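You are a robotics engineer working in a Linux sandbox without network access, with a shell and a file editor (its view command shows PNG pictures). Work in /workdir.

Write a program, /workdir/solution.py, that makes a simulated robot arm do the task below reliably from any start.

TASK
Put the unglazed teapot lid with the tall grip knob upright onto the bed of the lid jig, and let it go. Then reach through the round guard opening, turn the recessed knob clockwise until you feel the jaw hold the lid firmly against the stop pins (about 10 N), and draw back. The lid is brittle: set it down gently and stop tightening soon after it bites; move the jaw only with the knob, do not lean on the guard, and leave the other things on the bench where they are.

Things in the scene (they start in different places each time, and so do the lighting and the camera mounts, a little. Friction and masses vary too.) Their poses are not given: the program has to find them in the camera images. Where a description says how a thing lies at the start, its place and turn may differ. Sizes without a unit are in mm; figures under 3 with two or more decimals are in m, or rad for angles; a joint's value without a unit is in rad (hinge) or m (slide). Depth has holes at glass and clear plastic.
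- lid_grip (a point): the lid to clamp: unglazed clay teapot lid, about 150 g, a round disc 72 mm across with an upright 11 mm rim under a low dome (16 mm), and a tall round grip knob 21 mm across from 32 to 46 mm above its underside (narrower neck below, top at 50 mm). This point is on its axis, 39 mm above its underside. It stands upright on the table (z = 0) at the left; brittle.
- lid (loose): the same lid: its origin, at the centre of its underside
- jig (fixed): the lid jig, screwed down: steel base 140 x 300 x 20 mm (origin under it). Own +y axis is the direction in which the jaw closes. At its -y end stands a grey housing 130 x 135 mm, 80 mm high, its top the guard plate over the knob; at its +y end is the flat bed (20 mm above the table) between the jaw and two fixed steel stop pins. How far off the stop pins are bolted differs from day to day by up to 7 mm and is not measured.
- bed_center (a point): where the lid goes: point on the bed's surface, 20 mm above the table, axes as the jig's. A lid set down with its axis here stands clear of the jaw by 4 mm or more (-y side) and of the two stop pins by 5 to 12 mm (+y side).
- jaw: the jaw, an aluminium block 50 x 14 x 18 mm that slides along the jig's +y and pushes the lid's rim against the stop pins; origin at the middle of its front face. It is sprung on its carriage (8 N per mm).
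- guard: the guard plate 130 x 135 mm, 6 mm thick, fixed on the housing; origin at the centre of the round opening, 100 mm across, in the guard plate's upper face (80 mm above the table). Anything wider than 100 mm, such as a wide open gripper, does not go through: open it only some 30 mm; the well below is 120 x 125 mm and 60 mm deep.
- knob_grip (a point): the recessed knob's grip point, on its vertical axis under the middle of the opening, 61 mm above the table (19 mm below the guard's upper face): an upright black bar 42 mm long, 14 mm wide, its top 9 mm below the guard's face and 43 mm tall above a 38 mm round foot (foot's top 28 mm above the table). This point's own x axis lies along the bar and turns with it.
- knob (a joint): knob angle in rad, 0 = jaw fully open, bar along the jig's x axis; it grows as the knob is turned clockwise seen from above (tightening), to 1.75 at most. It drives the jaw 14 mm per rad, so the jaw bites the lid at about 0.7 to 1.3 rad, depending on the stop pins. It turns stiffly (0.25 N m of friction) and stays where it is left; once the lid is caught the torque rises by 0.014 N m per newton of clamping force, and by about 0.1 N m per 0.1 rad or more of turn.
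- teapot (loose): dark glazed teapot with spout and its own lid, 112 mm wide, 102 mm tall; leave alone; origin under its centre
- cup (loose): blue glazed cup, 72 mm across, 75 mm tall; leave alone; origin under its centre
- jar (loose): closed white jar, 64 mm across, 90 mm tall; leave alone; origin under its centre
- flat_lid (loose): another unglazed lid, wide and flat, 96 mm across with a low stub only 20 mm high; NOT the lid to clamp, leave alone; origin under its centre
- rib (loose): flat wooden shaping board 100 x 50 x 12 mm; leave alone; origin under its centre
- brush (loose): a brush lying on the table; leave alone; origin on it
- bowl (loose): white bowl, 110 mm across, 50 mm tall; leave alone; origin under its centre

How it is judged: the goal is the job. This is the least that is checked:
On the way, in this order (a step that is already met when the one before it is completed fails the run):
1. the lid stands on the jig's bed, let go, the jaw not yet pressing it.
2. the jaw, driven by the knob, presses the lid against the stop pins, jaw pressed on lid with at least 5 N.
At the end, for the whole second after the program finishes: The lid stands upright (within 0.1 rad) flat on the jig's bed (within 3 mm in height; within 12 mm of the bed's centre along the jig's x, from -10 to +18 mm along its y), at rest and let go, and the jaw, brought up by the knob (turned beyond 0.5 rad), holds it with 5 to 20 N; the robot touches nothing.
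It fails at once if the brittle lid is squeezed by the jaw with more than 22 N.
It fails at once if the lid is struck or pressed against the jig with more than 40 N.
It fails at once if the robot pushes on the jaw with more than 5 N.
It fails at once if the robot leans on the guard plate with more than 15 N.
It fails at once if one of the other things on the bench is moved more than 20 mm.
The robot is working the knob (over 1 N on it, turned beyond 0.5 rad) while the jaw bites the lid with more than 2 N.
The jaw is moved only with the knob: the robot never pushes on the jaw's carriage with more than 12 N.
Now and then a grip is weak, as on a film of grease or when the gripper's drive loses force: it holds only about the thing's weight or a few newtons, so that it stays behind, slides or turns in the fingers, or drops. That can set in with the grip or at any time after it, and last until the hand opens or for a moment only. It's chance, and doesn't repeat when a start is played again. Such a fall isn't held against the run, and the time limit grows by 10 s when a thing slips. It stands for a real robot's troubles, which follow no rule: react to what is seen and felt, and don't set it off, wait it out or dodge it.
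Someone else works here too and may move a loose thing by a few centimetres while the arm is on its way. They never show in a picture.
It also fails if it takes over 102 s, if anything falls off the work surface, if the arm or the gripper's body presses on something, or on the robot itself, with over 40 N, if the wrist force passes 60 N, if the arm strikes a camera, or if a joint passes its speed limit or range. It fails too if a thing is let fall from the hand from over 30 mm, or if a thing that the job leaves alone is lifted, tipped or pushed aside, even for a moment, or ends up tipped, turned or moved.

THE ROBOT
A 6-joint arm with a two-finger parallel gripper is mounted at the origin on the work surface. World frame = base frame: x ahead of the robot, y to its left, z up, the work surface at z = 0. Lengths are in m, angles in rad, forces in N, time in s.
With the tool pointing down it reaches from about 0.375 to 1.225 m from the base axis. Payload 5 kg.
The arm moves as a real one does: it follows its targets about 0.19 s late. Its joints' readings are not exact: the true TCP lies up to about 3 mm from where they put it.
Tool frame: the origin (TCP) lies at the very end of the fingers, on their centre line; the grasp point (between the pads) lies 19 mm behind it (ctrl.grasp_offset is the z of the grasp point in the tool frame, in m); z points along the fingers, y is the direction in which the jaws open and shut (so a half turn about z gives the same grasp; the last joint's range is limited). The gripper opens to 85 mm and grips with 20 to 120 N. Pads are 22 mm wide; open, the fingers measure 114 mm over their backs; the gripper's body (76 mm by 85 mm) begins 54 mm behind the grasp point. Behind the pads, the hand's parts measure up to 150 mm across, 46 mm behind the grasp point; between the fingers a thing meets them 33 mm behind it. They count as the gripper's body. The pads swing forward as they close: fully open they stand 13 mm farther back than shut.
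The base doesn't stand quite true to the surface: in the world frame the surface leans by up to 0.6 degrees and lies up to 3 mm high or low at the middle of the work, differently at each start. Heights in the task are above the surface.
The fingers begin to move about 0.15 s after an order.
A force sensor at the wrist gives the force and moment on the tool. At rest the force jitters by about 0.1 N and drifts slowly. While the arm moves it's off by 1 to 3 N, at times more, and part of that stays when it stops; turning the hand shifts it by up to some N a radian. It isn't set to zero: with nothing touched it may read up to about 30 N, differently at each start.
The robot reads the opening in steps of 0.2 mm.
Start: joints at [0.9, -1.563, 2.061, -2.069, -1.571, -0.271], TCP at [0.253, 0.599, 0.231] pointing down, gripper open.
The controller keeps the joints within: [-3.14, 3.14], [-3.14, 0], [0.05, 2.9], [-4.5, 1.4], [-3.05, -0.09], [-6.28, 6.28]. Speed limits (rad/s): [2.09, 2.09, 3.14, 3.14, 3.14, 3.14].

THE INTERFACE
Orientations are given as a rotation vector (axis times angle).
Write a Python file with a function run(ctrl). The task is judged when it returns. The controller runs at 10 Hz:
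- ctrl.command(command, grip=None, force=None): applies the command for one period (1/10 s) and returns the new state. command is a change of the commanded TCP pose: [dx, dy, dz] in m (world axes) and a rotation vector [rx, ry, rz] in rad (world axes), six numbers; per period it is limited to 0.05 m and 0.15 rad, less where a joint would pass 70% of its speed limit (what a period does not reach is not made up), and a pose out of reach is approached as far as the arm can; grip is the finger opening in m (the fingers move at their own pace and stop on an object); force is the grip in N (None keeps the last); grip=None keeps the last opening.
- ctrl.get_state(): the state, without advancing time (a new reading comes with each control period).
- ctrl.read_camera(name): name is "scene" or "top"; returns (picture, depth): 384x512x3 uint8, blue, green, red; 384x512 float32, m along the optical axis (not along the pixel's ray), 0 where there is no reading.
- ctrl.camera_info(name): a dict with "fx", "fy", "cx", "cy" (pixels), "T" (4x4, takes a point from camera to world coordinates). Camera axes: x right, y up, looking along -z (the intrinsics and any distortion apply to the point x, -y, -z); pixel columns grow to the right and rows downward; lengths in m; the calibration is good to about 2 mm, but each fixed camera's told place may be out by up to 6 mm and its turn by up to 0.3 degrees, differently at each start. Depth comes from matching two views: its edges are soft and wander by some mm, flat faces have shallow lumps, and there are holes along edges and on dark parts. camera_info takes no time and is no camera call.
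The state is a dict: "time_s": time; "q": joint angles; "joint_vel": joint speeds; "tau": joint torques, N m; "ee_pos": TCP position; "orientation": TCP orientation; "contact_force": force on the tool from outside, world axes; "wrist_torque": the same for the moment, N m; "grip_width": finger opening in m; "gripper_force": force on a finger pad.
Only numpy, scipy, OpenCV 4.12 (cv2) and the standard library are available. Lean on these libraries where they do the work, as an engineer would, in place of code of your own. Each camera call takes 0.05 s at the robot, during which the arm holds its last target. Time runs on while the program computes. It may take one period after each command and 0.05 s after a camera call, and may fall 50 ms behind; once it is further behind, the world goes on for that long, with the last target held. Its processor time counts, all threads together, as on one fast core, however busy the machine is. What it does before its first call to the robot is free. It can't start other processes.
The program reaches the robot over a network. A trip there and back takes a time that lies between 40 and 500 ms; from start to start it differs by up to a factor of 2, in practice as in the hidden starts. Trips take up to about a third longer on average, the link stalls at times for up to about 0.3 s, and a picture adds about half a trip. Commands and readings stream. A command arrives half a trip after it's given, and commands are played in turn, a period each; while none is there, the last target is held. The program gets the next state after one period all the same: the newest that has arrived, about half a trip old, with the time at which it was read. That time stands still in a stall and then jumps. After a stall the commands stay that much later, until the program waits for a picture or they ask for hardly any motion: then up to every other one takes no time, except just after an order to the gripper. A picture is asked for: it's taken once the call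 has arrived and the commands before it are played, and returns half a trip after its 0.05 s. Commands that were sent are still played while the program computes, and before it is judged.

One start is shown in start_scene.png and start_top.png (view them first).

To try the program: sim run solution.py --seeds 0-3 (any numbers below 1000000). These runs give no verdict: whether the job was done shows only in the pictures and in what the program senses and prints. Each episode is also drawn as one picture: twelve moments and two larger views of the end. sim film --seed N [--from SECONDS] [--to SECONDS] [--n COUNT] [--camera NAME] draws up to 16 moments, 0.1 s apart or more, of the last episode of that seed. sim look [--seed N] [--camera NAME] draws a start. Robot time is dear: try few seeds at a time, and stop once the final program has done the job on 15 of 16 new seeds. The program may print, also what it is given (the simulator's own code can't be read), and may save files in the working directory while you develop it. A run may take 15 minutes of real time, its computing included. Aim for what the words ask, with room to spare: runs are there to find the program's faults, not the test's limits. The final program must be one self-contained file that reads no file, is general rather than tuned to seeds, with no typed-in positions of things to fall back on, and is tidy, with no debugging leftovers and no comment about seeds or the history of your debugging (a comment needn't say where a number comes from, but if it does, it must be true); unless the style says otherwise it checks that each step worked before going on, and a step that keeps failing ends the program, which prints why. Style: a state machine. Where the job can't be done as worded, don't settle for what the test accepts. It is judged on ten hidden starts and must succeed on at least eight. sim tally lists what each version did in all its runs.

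View /workdir/start_scene.png

View /workdir/start_top.png

```bash
cd /workdir; ls -la; sim --help; sim run --help; sim look --help; sim film --help; nproc; python3 -c "import cv2,scipy,numpy;print(cv2.__version__,scipy.__version__,numpy.__version__)"; python3 -c "import matplotlib"
```

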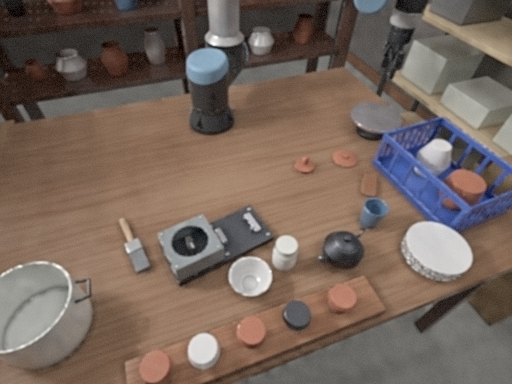

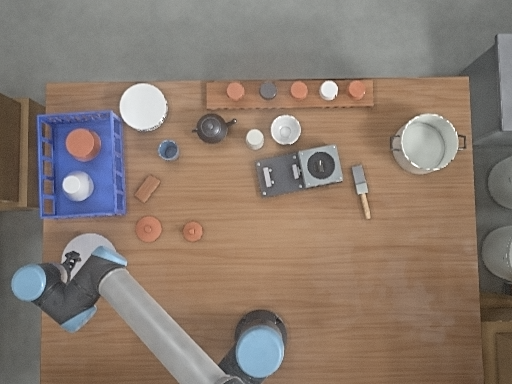

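```text
total 580
drwxr-xr-x  3 agent agent   4096 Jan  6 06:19 .
drwxr-xr-x 23 root  root    4096 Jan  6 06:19 ..
drwxr-xr-x  2 agent agent   4096 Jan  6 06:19 pics
-rw-r--r--  1 agent agent 298902 Jan  1  1970 start_scene.png
-rw-r--r--  1 agent agent 280767 Jan  1  1970 start_top.png
usage: sim [-h] {run,look,film,tally} ...

positional arguments:
  {run,look,film,tally}

options:
  -h, --help            show this help message and exit
usage: sim run [-h] [--seeds SEEDS] [--film] program

positional arguments:
  program

options:
  -h, --help     show this help message and exit
  --seeds SEEDS
  --film
usage: sim look [-h] [--seed SEED] [--camera CAMERA]

options:
  -h, --help       show this help message and exit
  --seed SEED
  --camera CAMERA
usage: sim film [-h] [--seed SEED] [--from START] [--to STOP] [--n N]
                [--camera CAMERA]

options:
  -h, --help       show this help message and exit
  --seed SEED
  --from START
  --to STOP
  --n N
  --camera CAMERA
4
4.12.0 1.16.1 2.3.5
Traceback (most recent call last):
  File "<string>", line 1, in <module>
    import matplotlib
ModuleNotFoundError: No module named 'matplotlib'
```

```bash
cd /workdir; mkdir -p data; cat > cap.py <<'E'
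import numpy as np, time, os, pickle
def run(ctrl):
    d={}
    s=ctrl.get_state(); print(s, ctrl.grasp_offset, [a for a in dir(ctrl) if not a.startswith('_')])
    for n in("scene","top"):
        d[n+'_info']=ctrl.camera_info(n); print(d[n+'_info'])
        d[n]=[]
        for i in range(4):
            d[n].append(ctrl.read_camera(n)); print(ctrl.get_state()['time_s'])
    k=len(os.listdir('/workdir/data'))
    pickle.dump(d,open('/workdir/data/c%d_%d.pkl'%(k,int(time.time()*1000)%100000),'wb'))
E
time sim run cap.py --seeds 0; ls data pics; sim tally
```

```text
seed 0: ran (4.03 s)
  peaks (forces smoothed over 0.04 s; joint_speed as a share of its limit): {'wrist_N': 0.02, 'joint_speed': 0.0}
  printed:
    {'time_s': 0.0, 'q': array([ 0.89997189, -1.56331547,  2.06125402, -2.06878918, -1.57080021,
           -0.2710734 ]), 'joint_vel': array([ 0.00023144, -0.00032705, -0.00115904,  0.00022518, -0.00165428,
            0.00038424]), 'tau': array([-4.42316334e-03, -4.23720910e+01, -4.13324891e+01, -4.12469160e+00,
           -1.51614250e-02,  7.53050973e-03]), 'ee_pos': array([0.25301101, 0.59872206, 0.23132096]), 'orientation': array([-2.61826581e+00, -1.73614694e+00, -8.30121904e-05]), 'contact_force': array([ 2.39702697,  4.37362039, -7.31092096]), 'wrist_torque': array([ 0.10506078, -0.13735507, -0.04637808]), 'gripper_force': 0.0, 'grip_width': 0.08530499999999999} -0.0187 ['MotionError', 'camera_info', 'command', 'get_state', 'grasp_offset', 'read_camera']
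    {'fx': 315.37164325641976, 'fy': 315.37164325641976, 'cx': 249.13550635899324, 'cy': 196.38291268404222, 'T': array([[ 0.37995465, -0.7155233 ,  0.58622596,  1.08901376],
           [ 0.92496188,  0.28776694, -0.24826539, -0.23801917],
           [ 0.00894322,  0.63656625,  0.77117017,  0.80953955],
           [ 0.        ,  0.        ,  0.        ,  1.        ]])}
    0.2333
    0.6
    0.925
    1.2333
    {'fx': 526.4559311440283, 'fy': 526.4559311440283, 'cx': 262.36002156017673, 'cy': 185.1153887084574, 'T': array([[-0.00735304,  0.9968964 , -0.07838043,  0.39496529],
           [-0.9999608 , -0.00771696, -0.00434112, -0.02279689],
           [-0.0049325 ,  0.07834543,  0.99691407,  1.94389285],
           [ 0.        ,  0.        ,  0.        ,  1.        ]])}
    1.6083
    1.9083
    2.2583
    2.6417
1 run
data:
c0_84770.pkl

pics:
version 1, cap.py: 1 runs, on seeds 0; peak wrist force 0 N, highest fall 0 mm, largest shift of a thing to be left alone 0 mm
The program as it stands hasn't run.

real	0m16.536s
user	0m0.033s
sys	0m0.004s
```

```bash
cd /workdir; sed -i 's/^    s=ctrl.get_state.*$//; s/; print(.*$//' cap.py; cat cap.py; sim run cap.py --seeds 1-7; ls -tr data pics
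```

```text
import numpy as np, time, os, pickle
def run(ctrl):
    d={}

    for n in("scene","top"):
        d[n+'_info']=ctrl.camera_info(n)
        d[n]=[]
        for i in range(4):
            d[n].append(ctrl.read_camera(n))
    k=len(os.listdir('/workdir/data'))
    pickle.dump(d,open('/workdir/data/c%d_%d.pkl'%(k,int(time.time()*1000)%100000),'wb'))
seed 1: ran (3.87 s)
  peaks (forces smoothed over 0.04 s; joint_speed as a share of its limit): {'wrist_N': 0.03, 'joint_speed': 0.0}
seed 2: ran (3.77 s)
  peaks (forces smoothed over 0.04 s; joint_speed as a share of its limit): {'wrist_N': 0.04, 'joint_speed': 0.0}
seed 3: ran (3.15 s, 0.05 s of it while the program computed)
  peaks (forces smoothed over 0.04 s; joint_speed as a share of its limit): {'wrist_N': 0.03, 'joint_speed': 0.0}
seed 4: ran (3.09 s)
  peaks (forces smoothed over 0.04 s; joint_speed as a share of its limit): {'wrist_N': 0.03, 'joint_speed': 0.0}
seed 5: ran (4.43 s)
  peaks (forces smoothed over 0.04 s; joint_speed as a share of its limit): {'wrist_N': 0.04, 'joint_speed': 0.0}
seed 6: ran (3.21 s, 0.06 s of it while the program computed)
  peaks (forces smoothed over 0.04 s; joint_speed as a share of its limit): {'wrist_N': 0.03, 'joint_speed': 0.0}
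seed 7: ran (3.55 s)
  peaks (forces smoothed over 0.04 s; joint_speed as a share of its limit): {'wrist_N': 0.02, 'joint_speed': 0.0}
7 run
pics:

data:
c0_84770.pkl
c1_7751.pkl
c2_8340.pkl
c3_8398.pkl
c4_8692.pkl
c5_17412.pkl
c6_17959.pkl
c7_18377.pkl
```

```bash
cd /workdir; cat > v.py <<'E'
import pickle,glob,cv2,numpy as np
fs=sorted(glob.glob('data/c*.pkl'))
D=[pickle.load(open(f,'rb')) for f in fs]
for n in('top','scene'):
    ims=[d[n][0][0] for d in D]
    cv2.imwrite('m_%s.png'%n,np.vstack([np.hstack(ims[i:i+3]) if i<6 else np.hstack(ims[6:]+[ims[0]*0]) for i in (0,3,6)]))
for d in D:
    print(d['top_info']['T'][:3,3],d['top_info']['fx'],d['scene_info']['T'][:3,3],d['scene_info']['fx'])
E
python3 v.py
```

View /workdir/m_top.png

View /workdir/m_scene.png

```text
[ 0.39496529 -0.02279689  1.94389285] 526.4559311440283 [ 1.08901376 -0.23801917  0.80953955] 315.37164325641976
[ 0.38205417 -0.00691082  1.96477428] 526.4559311440283 [ 1.09949744 -0.24508574  0.79790057] 315.37164325641976
[ 0.38973774 -0.01103684  1.96960623] 526.4559311440283 [ 1.10964739 -0.21630698  0.79493324] 315.37164325641976
[3.8508915e-01 1.9004841e-03 1.9668673e+00] 526.4559311440283 [ 1.10677986 -0.23285765  0.79285851] 315.37164325641976
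[ 3.93381666e-01 -3.28609157e-04  1.96343368e+00] 526.4559311440283 [ 1.09801455 -0.25450368  0.76524149] 315.37164325641976
[ 0.38743694 -0.00634523  1.95259646] 526.4559311440283 [ 1.09534712 -0.25252425  0.79104032] 315.37164325641976
[ 0.36480157 -0.02663658  1.94685861] 526.4559311440283 [ 1.07950443 -0.2569488   0.7711527 ] 315.37164325641976
[ 0.42818906 -0.01896343  1.95898495] 526.4559311440283 [ 1.0962369  -0.24070045  0.79880975] 315.37164325641976
```

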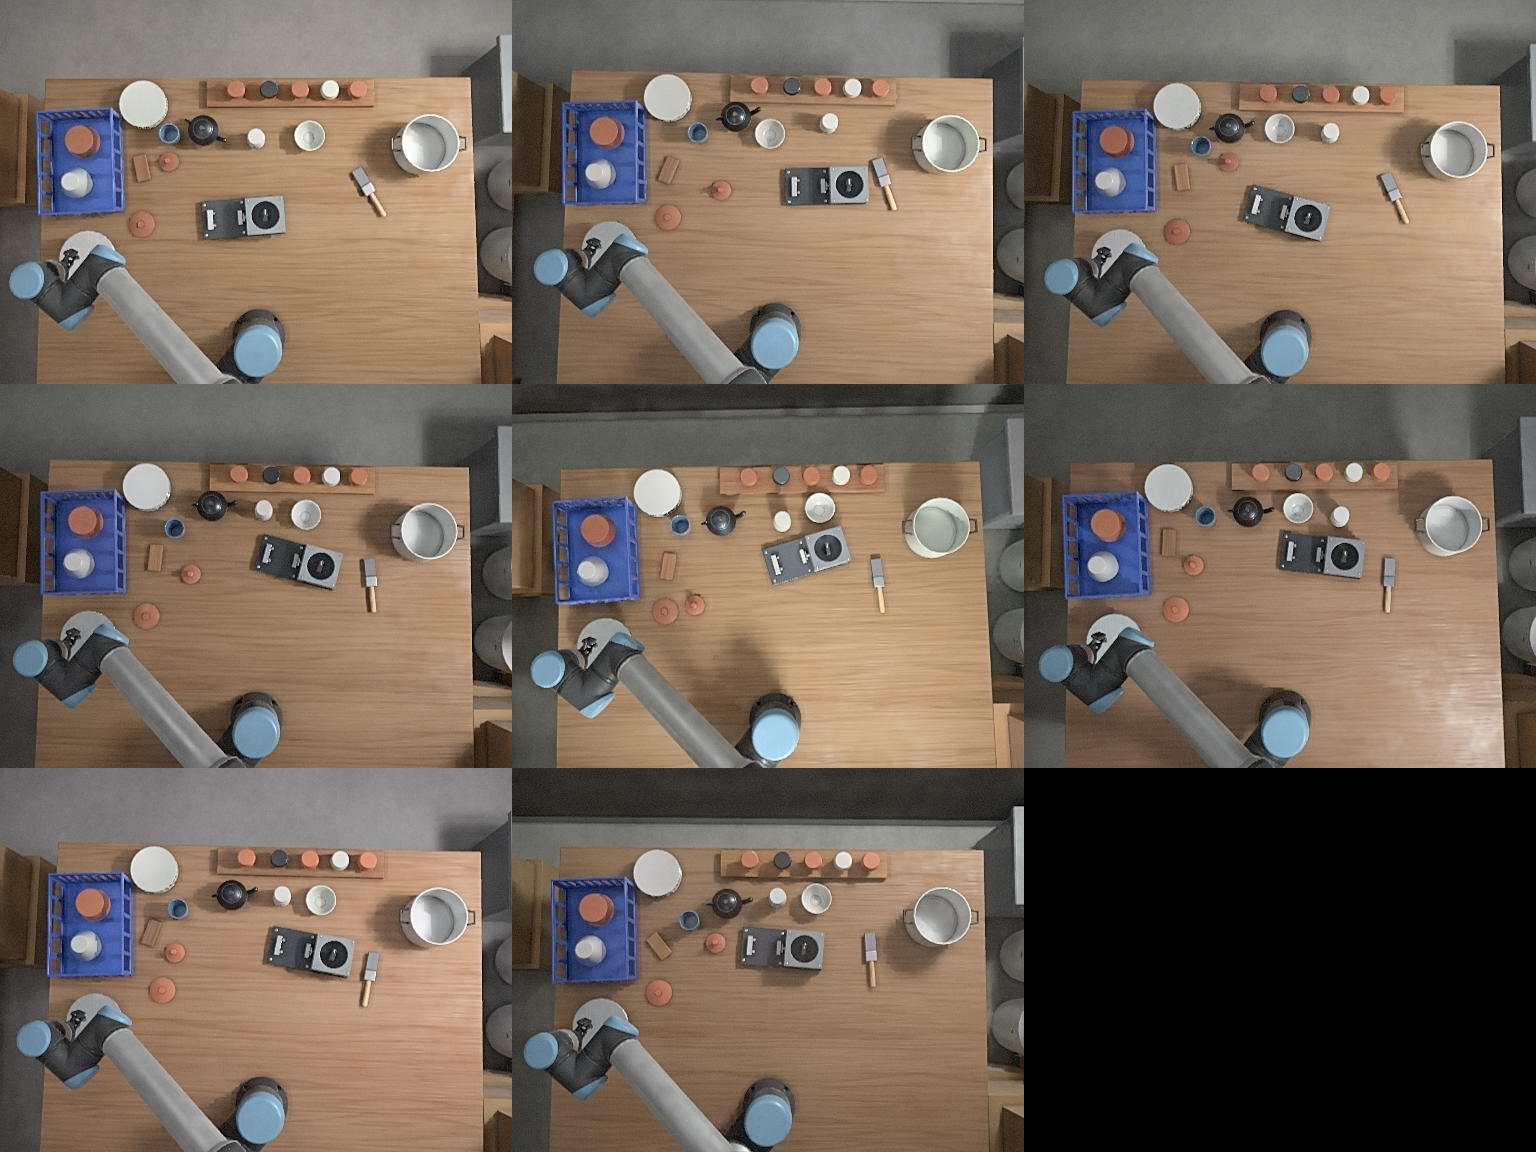

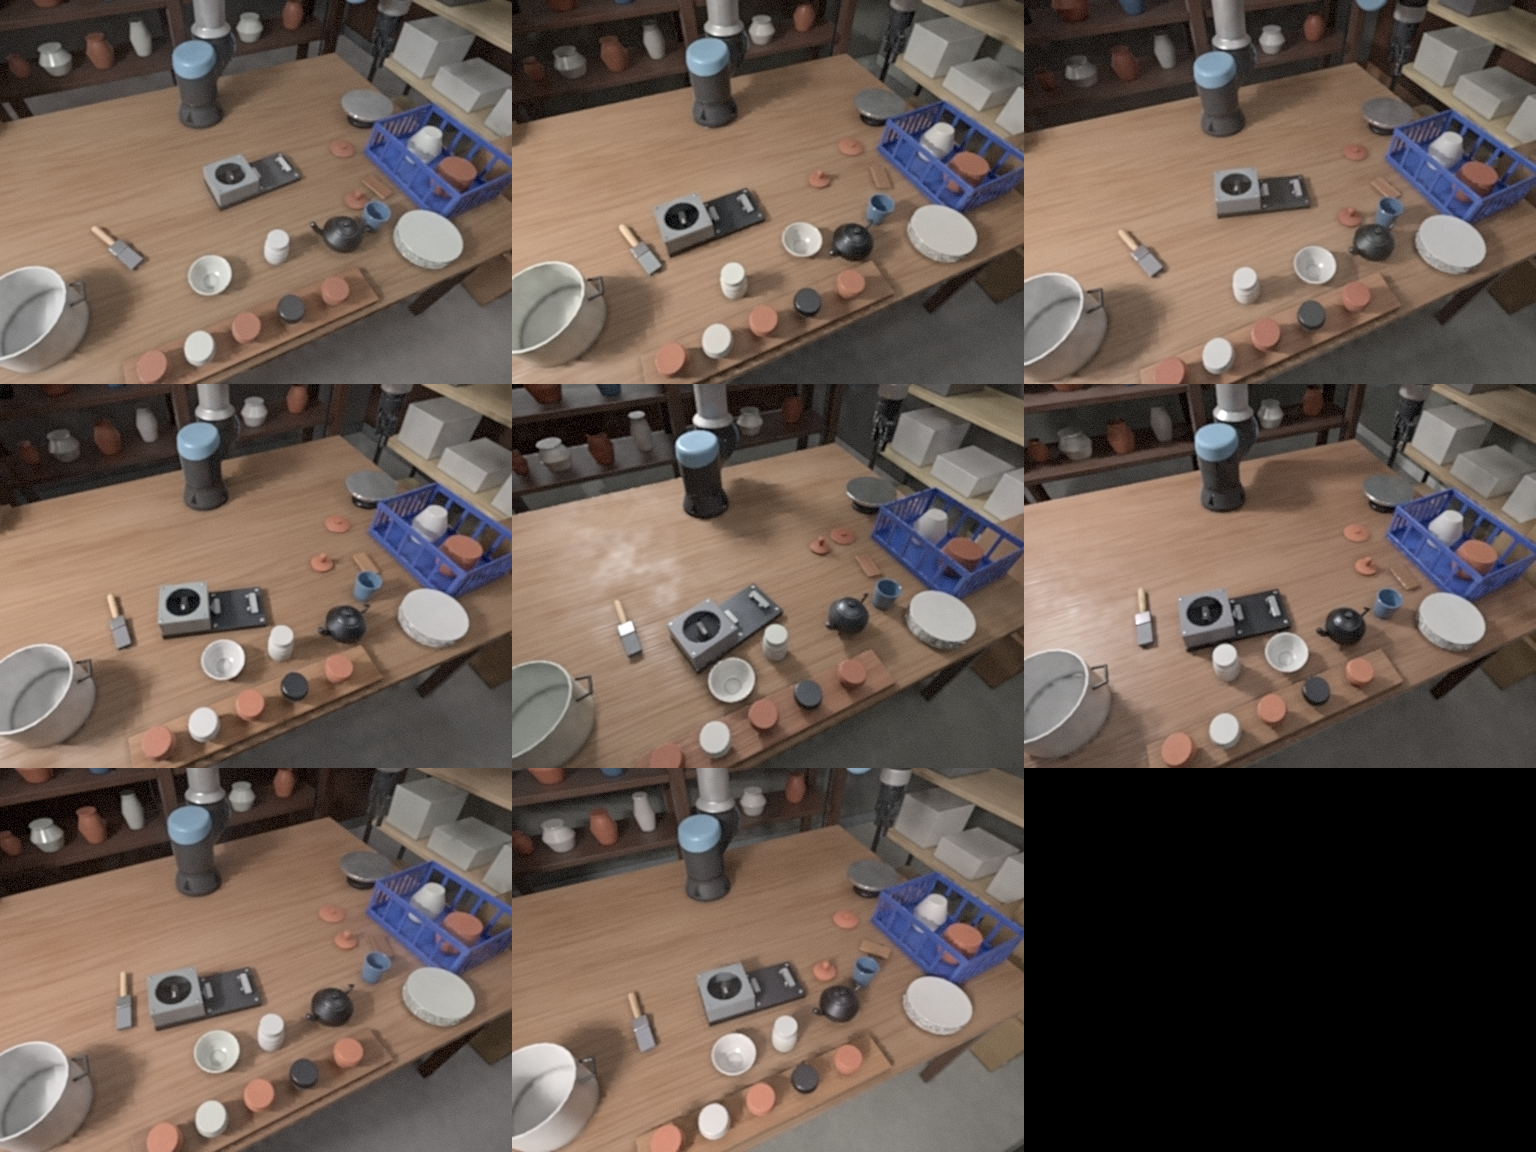

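```bash
cd /workdir; cat > u.py <<'E'
import pickle,glob,cv2,numpy as np
fs=sorted(glob.glob('data/c*.pkl'))
D=[pickle.load(open(f,'rb')) for f in fs]
def cloud(depth,I):
    v,u=np.mgrid[:depth.shape[0],:depth.shape[1]]
    p=np.stack([(u-I['cx'])/I['fx']*depth,-(v-I['cy'])/I['fy']*depth,-depth],-1)
    return p@I['T'][:3,:3].T+I['T'][:3,3]
def plane(P,ok):
    m=ok&(abs(P[...,2])<.03)&(P[...,0]>.15)&(P[...,0]<.9)&(abs(P[...,1])<.55)
    Q=P[m];A=np.c_[Q[:,:2],np.ones(len(Q))];w=np.ones(len(Q),bool)
    for t in(.012,.008,.005,.005):
        c=np.linalg.lstsq(A[w],Q[w,2],rcond=None)[0];r=Q[:,2]-A@c;w=abs(r)<t
    return c,r[w].std()
E
cat > v.py <<'E'
from u import *
for d in D:
    for n in('top','scene'):
        z=d[n][0][1];P=cloud(z,d[n+'_info']);c,s=plane(P,z>0)
        dd=np.array([f[1] for f in d[n]]);ok=(dd>0).all(0)&(abs(P[...,2])<.02)
        print(n,np.round(np.degrees(c[:2]),2),'z@.55: %.4f'%(c[0]*.55+c[2]),'res %.4f'%s,'temporal %.4f'%np.median(dd.std(0,ddof=1)[ok]),end=' | ')
    print()
d=D[3];rows=[]
for n,box in(('top',(120,130,400,260)),('scene',(130,120,410,270))):
    x0,y0,x1,y1=box
    im,z=d[n][0];P=cloud(z,d[n+'_info']);c,s=plane(P,z>0);h=P[...,2]-P[...,0]*c[0]-P[...,1]*c[1]-c[2]
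    H=cv2.applyColorMap(np.clip((h+.01)/.1*255,0,255).astype(np.uint8),cv2.COLORMAP_TURBO);H[z==0]=0
    for a in(im,H): rows.append(cv2.resize(a[y0:y1,x0:x1],None,fx=5,fy=5,interpolation=cv2.INTER_NEAREST))
cv2.imwrite('a.png',np.vstack(rows[:2]));cv2.imwrite('b.png',np.vstack(rows[2:]))
E
python3 v.py
```

View /workdir/a.png

View /workdir/b.png

```text
top [0.14 0.44] z@.55: 0.0018 res 0.0028 temporal 0.0049 | scene [-0.25  0.55] z@.55: 0.0065 res 0.0018 temporal 0.0018 | 
top [0.81 0.1 ] z@.55: -0.0011 res 0.0028 temporal 0.0050 | scene [0.68 0.08] z@.55: -0.0034 res 0.0018 temporal 0.0019 | 
top [-0.25 -0.08] z@.55: 0.0023 res 0.0028 temporal 0.0050 | scene [-0.48 -0.02] z@.55: 0.0048 res 0.0018 temporal 0.0018 | 
top [0.6  0.45] z@.55: -0.0016 res 0.0028 temporal 0.0050 | scene [0.18 0.7 ] z@.55: -0.0026 res 0.0018 temporal 0.0018 | 
top [-0.2   0.17] z@.55: -0.0087 res 0.0028 temporal 0.0050 | scene [-0.41  0.15] z@.55: -0.0047 res 0.0018 temporal 0.0018 | 
top [0.31 0.57] z@.55: -0.0024 res 0.0028 temporal 0.0049 | scene [-0.11  0.39] z@.55: 0.0009 res 0.0018 temporal 0.0018 | 
top [0.65 0.49] z@.55: 0.0056 res 0.0028 temporal 0.0049 | scene [0.1  0.53] z@.55: 0.0031 res 0.0018 temporal 0.0018 | 
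top [-0.09 -0.09] z@.55: -0.0005 res 0.0028 temporal 0.0050 | scene [-0.27  0.11] z@.55: 0.0055 res 0.0018 temporal 0.0018 |
```

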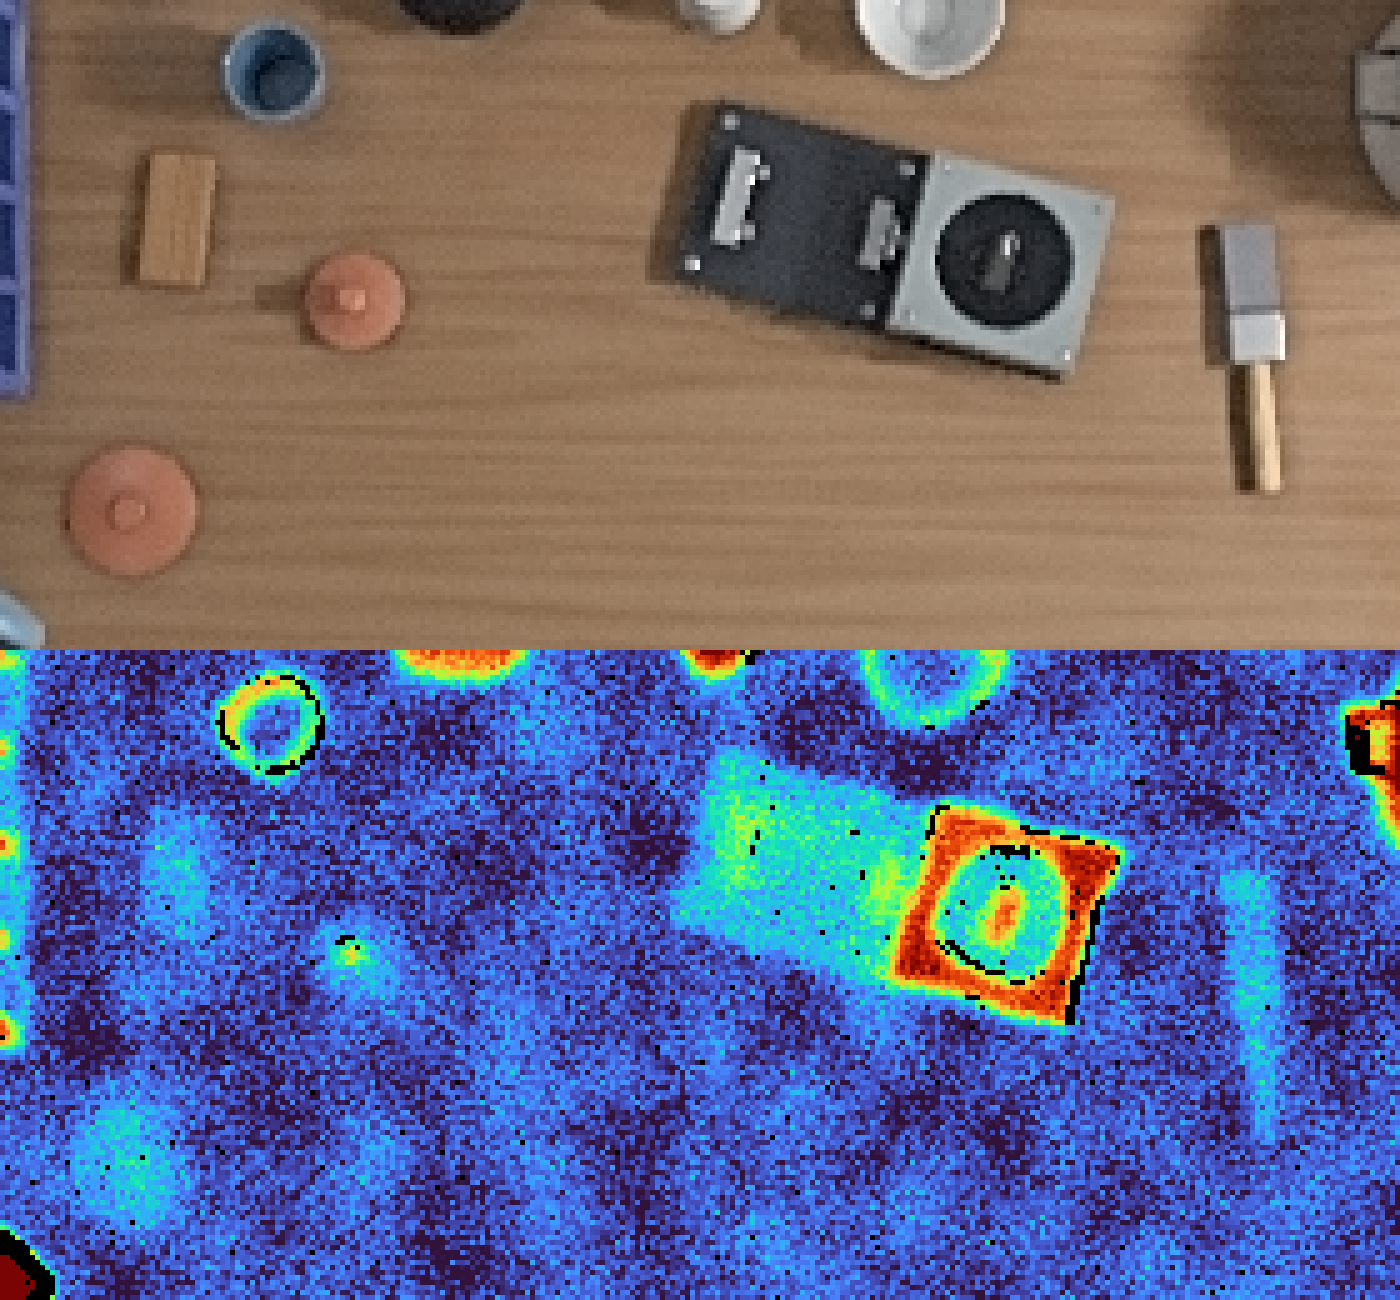

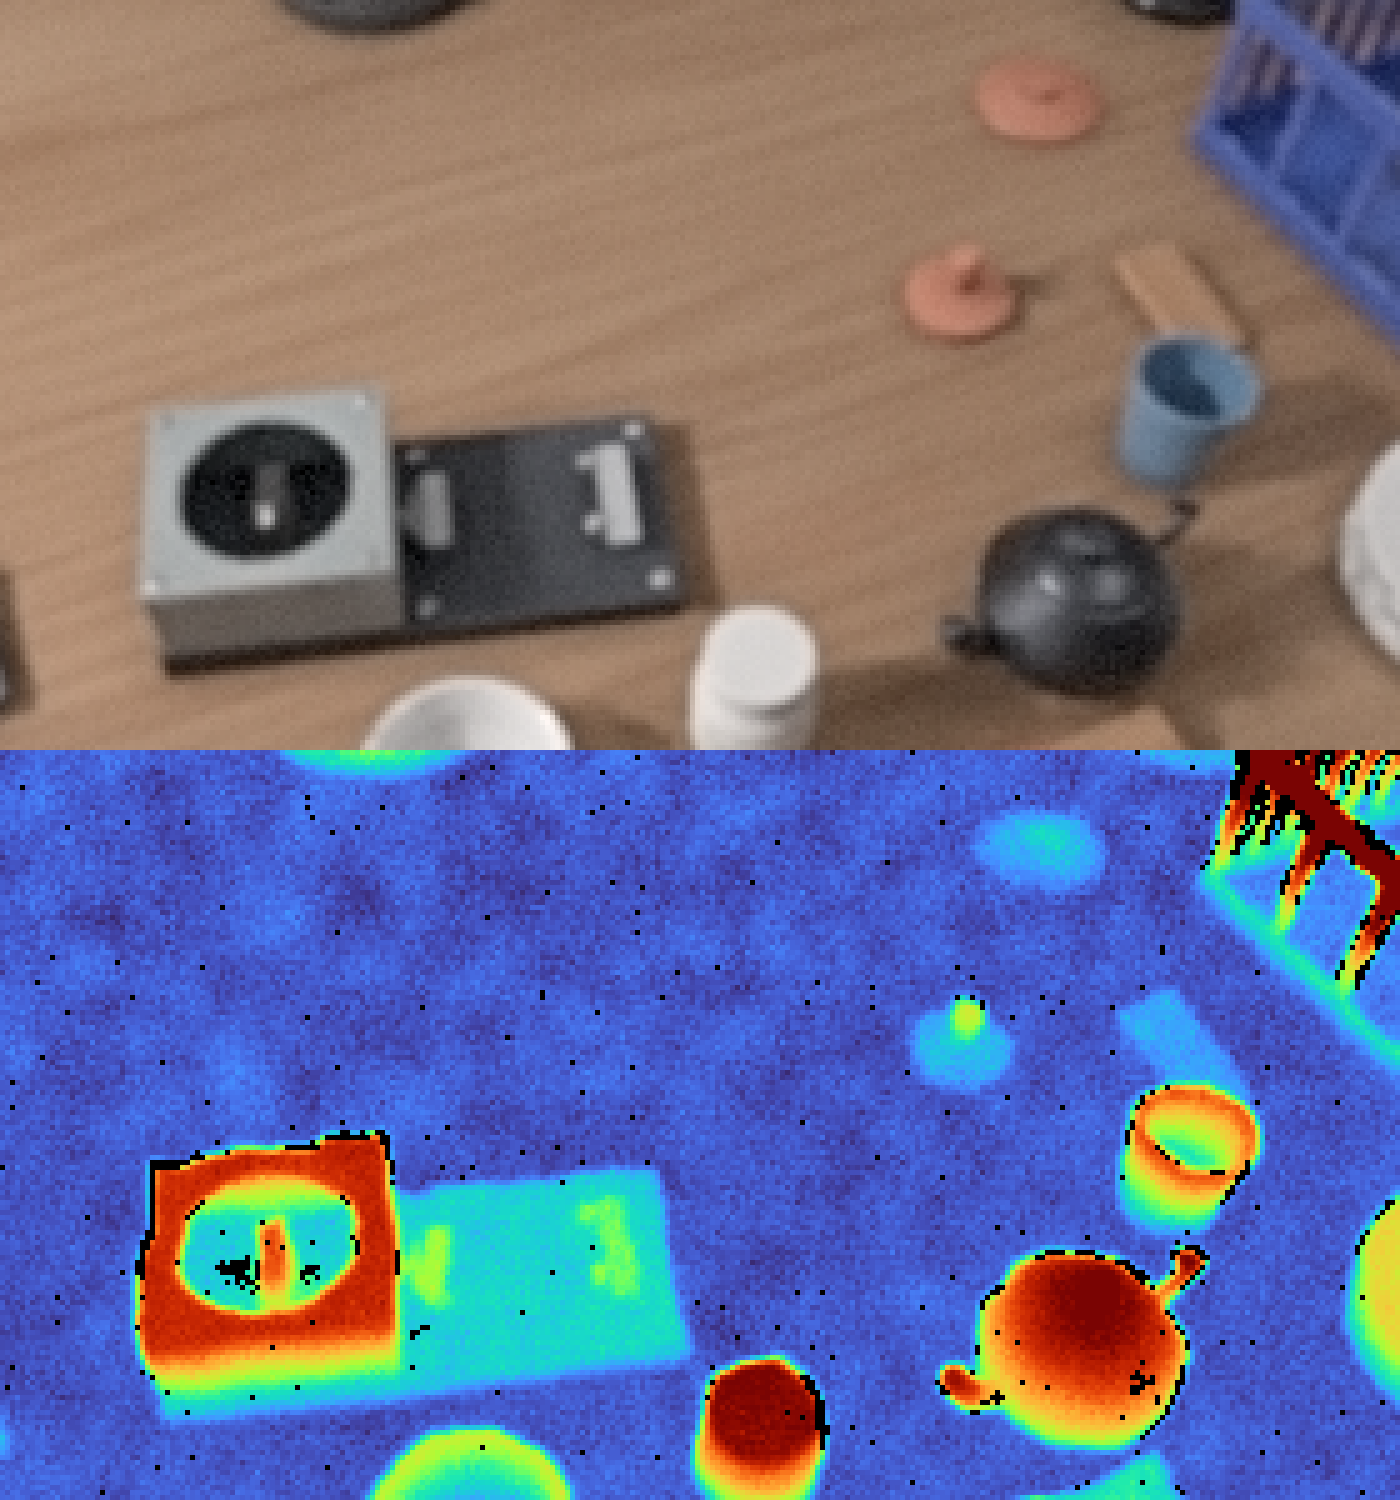

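```bash
cd /workdir; cat >> u.py <<'E'
from scipy.spatial.transform import Rotation as Rot
class Cam:
    def __init__(s,I,frames):
        s.I=dict(I);z=frames[0][1];c,_=plane(cloud(z,I),z>0);s.c=c
        n=np.array([-c[0],-c[1],1]);n/=np.linalg.norm(n)
        R=Rot.align_vectors([[0,0,1]],[n])[0].as_matrix();p=np.array([.55,.1,.55*c[0]+.1*c[1]+c[2]])
        M=np.eye(4);M[:3,:3]=R;M[:3,3]=[.55,.1,0]-R@p
        s.T=M@I['T'];s.I['T']=s.T
        s.im=np.mean([f[0] for f in frames],0).astype(np.float32)
        dd=np.array([f[1] for f in frames]);s.z=dd.sum(0)/np.maximum((dd>0).sum(0),1);s.P=cloud(s.z,s.I)
    def proj(s,P):
        q=(P-s.T[:3,3])@s.T[:3,:3];I=s.I
        return np.stack([I['cx']+I['fx']*q[...,0]/-q[...,2],I['cy']-I['fy']*q[...,1]/-q[...,2]],-1)
    def ortho(s,img,pose,z,xs,ys,it=cv2.INTER_CUBIC):
        X,Y=np.meshgrid(xs,ys,indexing='ij');c,n=np.cos(pose[2]),np.sin(pose[2])
        P=np.stack([pose[0]+c*X-n*Y,pose[1]+n*X+c*Y,X*0+z],-1)
        return cv2.remap(img,s.proj(P).astype(np.float32),None,it)
E
cat > v.py <<'E'
from u import *
from scipy.optimize import minimize
from scipy.ndimage import map_coordinates as mc
acc={};poses=[]
for k,d in enumerate(D):
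  pp=[]
  for n in('top','scene'):
    C=Cam(d[n+'_info'],d[n]);g=C.im.mean(2)
    xs=np.arange(.3,.9,.003);ys=np.arange(-.4,.4,.003)
    H=C.ortho(C.P[...,2].astype(np.float32),(0,0,0),.08,xs,ys,cv2.INTER_NEAREST);G=C.ortho(g,(0,0,0),.08,xs,ys)
    r=np.hypot(*np.mgrid[-22:23,-22:23])*.003
    ring=((r>.054)&(r<.063)).astype(np.float32);ring/=ring.sum();inn=((r>.028)&(r<.045)).astype(np.float32);inn/=inn.sum()
    S=cv2.filter2D((abs(H-.08)<.015).astype(np.float32),-1,ring)*cv2.filter2D(G,-1,ring-inn)
    i,j=np.unravel_index(S.argmax(),S.shape)
    def pts(p,loc):
        c,s=np.cos(p[2]),np.sin(p[2]);return np.c_[p[0]+c*loc[:,0]-s*loc[:,1],p[1]+s*loc[:,0]+c*loc[:,1],loc[:,2]]
    a=np.linspace(0,6.283,60);t=np.linspace(-.055,.055,15)
    def L(e):
        o=[np.c_[(.05+e)*np.cos(a),(.05+e)*np.sin(a)]]
        for sg in(1,-1):o+=[np.c_[t*0+sg*(.065-e),t],np.c_[t,t*0+sg*(.0675-e)]]
        o=np.vstack(o);return np.c_[o,o[:,0]*0+.08]
    b=C.im[...,0]
    def f(p):
        p=p*[.001,.001,.01]
        u=C.proj(pts(p,L(.002)));v=C.proj(pts(p,L(-.002)));return -(mc(b,u.T[::-1],order=1)-mc(b,v.T[::-1],order=1)).mean()
    best=min((minimize(f,[xs[i]*1e3,ys[j]*1e3,y],method='Nelder-Mead',options=dict(initial_simplex=np.array([xs[i]*1e3,ys[j]*1e3,y])+np.r_[np.zeros((1,3)),np.eye(3)*3])) for y in(-30,-15,0,15,30)),key=lambda r:r.fun)
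    p=best.x*[.001,.001,.01];pp.append(p);print(k,n,np.round(p*[1e3,1e3,57.3],1),end=' ')
    for z in(.02,.038,.08):
        acc.setdefault((n,z),[]).append(C.ortho(C.im,p,z,np.arange(-.09,.09,.00025),np.arange(-.09,.26,.00025)))
  print(np.round((pp[0]-pp[1])*[1e3,1e3,57.3],1));poses.append(pp)
np.save('poses.npy',poses)
def grid(im):
    im=np.clip(im*1.3,0,255).astype(np.uint8).copy()
    for y in range(-80,260,10):
        u=int((y+90)*4);cv2.line(im,(u,0),(u,12),(0,255,255));cv2.line(im,(u,355),(u,365),(0,255,255))
        if y%20==0:cv2.putText(im,str(y),(u-10,26),0,.4,(0,255,255))
    for x in range(-80,90,10):
        v=int((x+90)*4);cv2.line(im,(0,v),(12,v),(0,255,255));cv2.putText(im,str(x),(14,v+4),0,.4,(0,255,255))
    return im
cv2.imwrite('a.png',np.vstack([grid(np.mean(acc['top',z],0)) for z in(.038,.08)]))
cv2.imwrite('b.png',np.vstack([grid(np.mean(acc['scene',z],0)) for z in(.038,.02)]))
cv2.imwrite('c.png',cv2.resize(np.vstack([np.hstack([grid(a) for a in acc['top',.038][i:i+2]]) for i in(0,2,4,6)]),None,fx=.5,fy=.5,interpolation=cv2.INTER_AREA))
E
python3 v.py
```

View /workdir/a.png

View /workdir/b.png

View /workdir/c.png

```text
0 top [436.2 -22.3   4.4] 0 scene [426.9 -23.    4.2] [9.3 0.7 0.2]
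1 top [ 531.  -260.5    2.5] 1 scene [ 533.2 -253.1    3.6] [-2.2 -7.3 -1.1]
2 top [424.2 -73.7 -14.2] 2 scene [426.1 -73.3 -13.4] [-1.9 -0.4 -0.8]
3 top [ 562.  -221.7  -13.9] 3 scene [ 552.1 -217.7  -13.9] [ 9.9 -3.9  0.1]
4 top [ 610.4 -190.7   15.5] 4 scene [ 616.5 -202.9   14.7] [-6.2 12.2  0.8]
5 top [ 573.  -219.4   -7.8] 5 scene [ 577.1 -222.3   -6.2] [-4.1  3.  -1.6]
6 top [ 541.5 -244.2   -9.5] 6 scene [ 538.1 -239.5   -8.9] [ 3.4 -4.7 -0.6]
7 top [ 562.4 -126.6   -4.5] 7 scene [ 567.4 -120.8   -4.4] [-5.  -5.8 -0.1]
```

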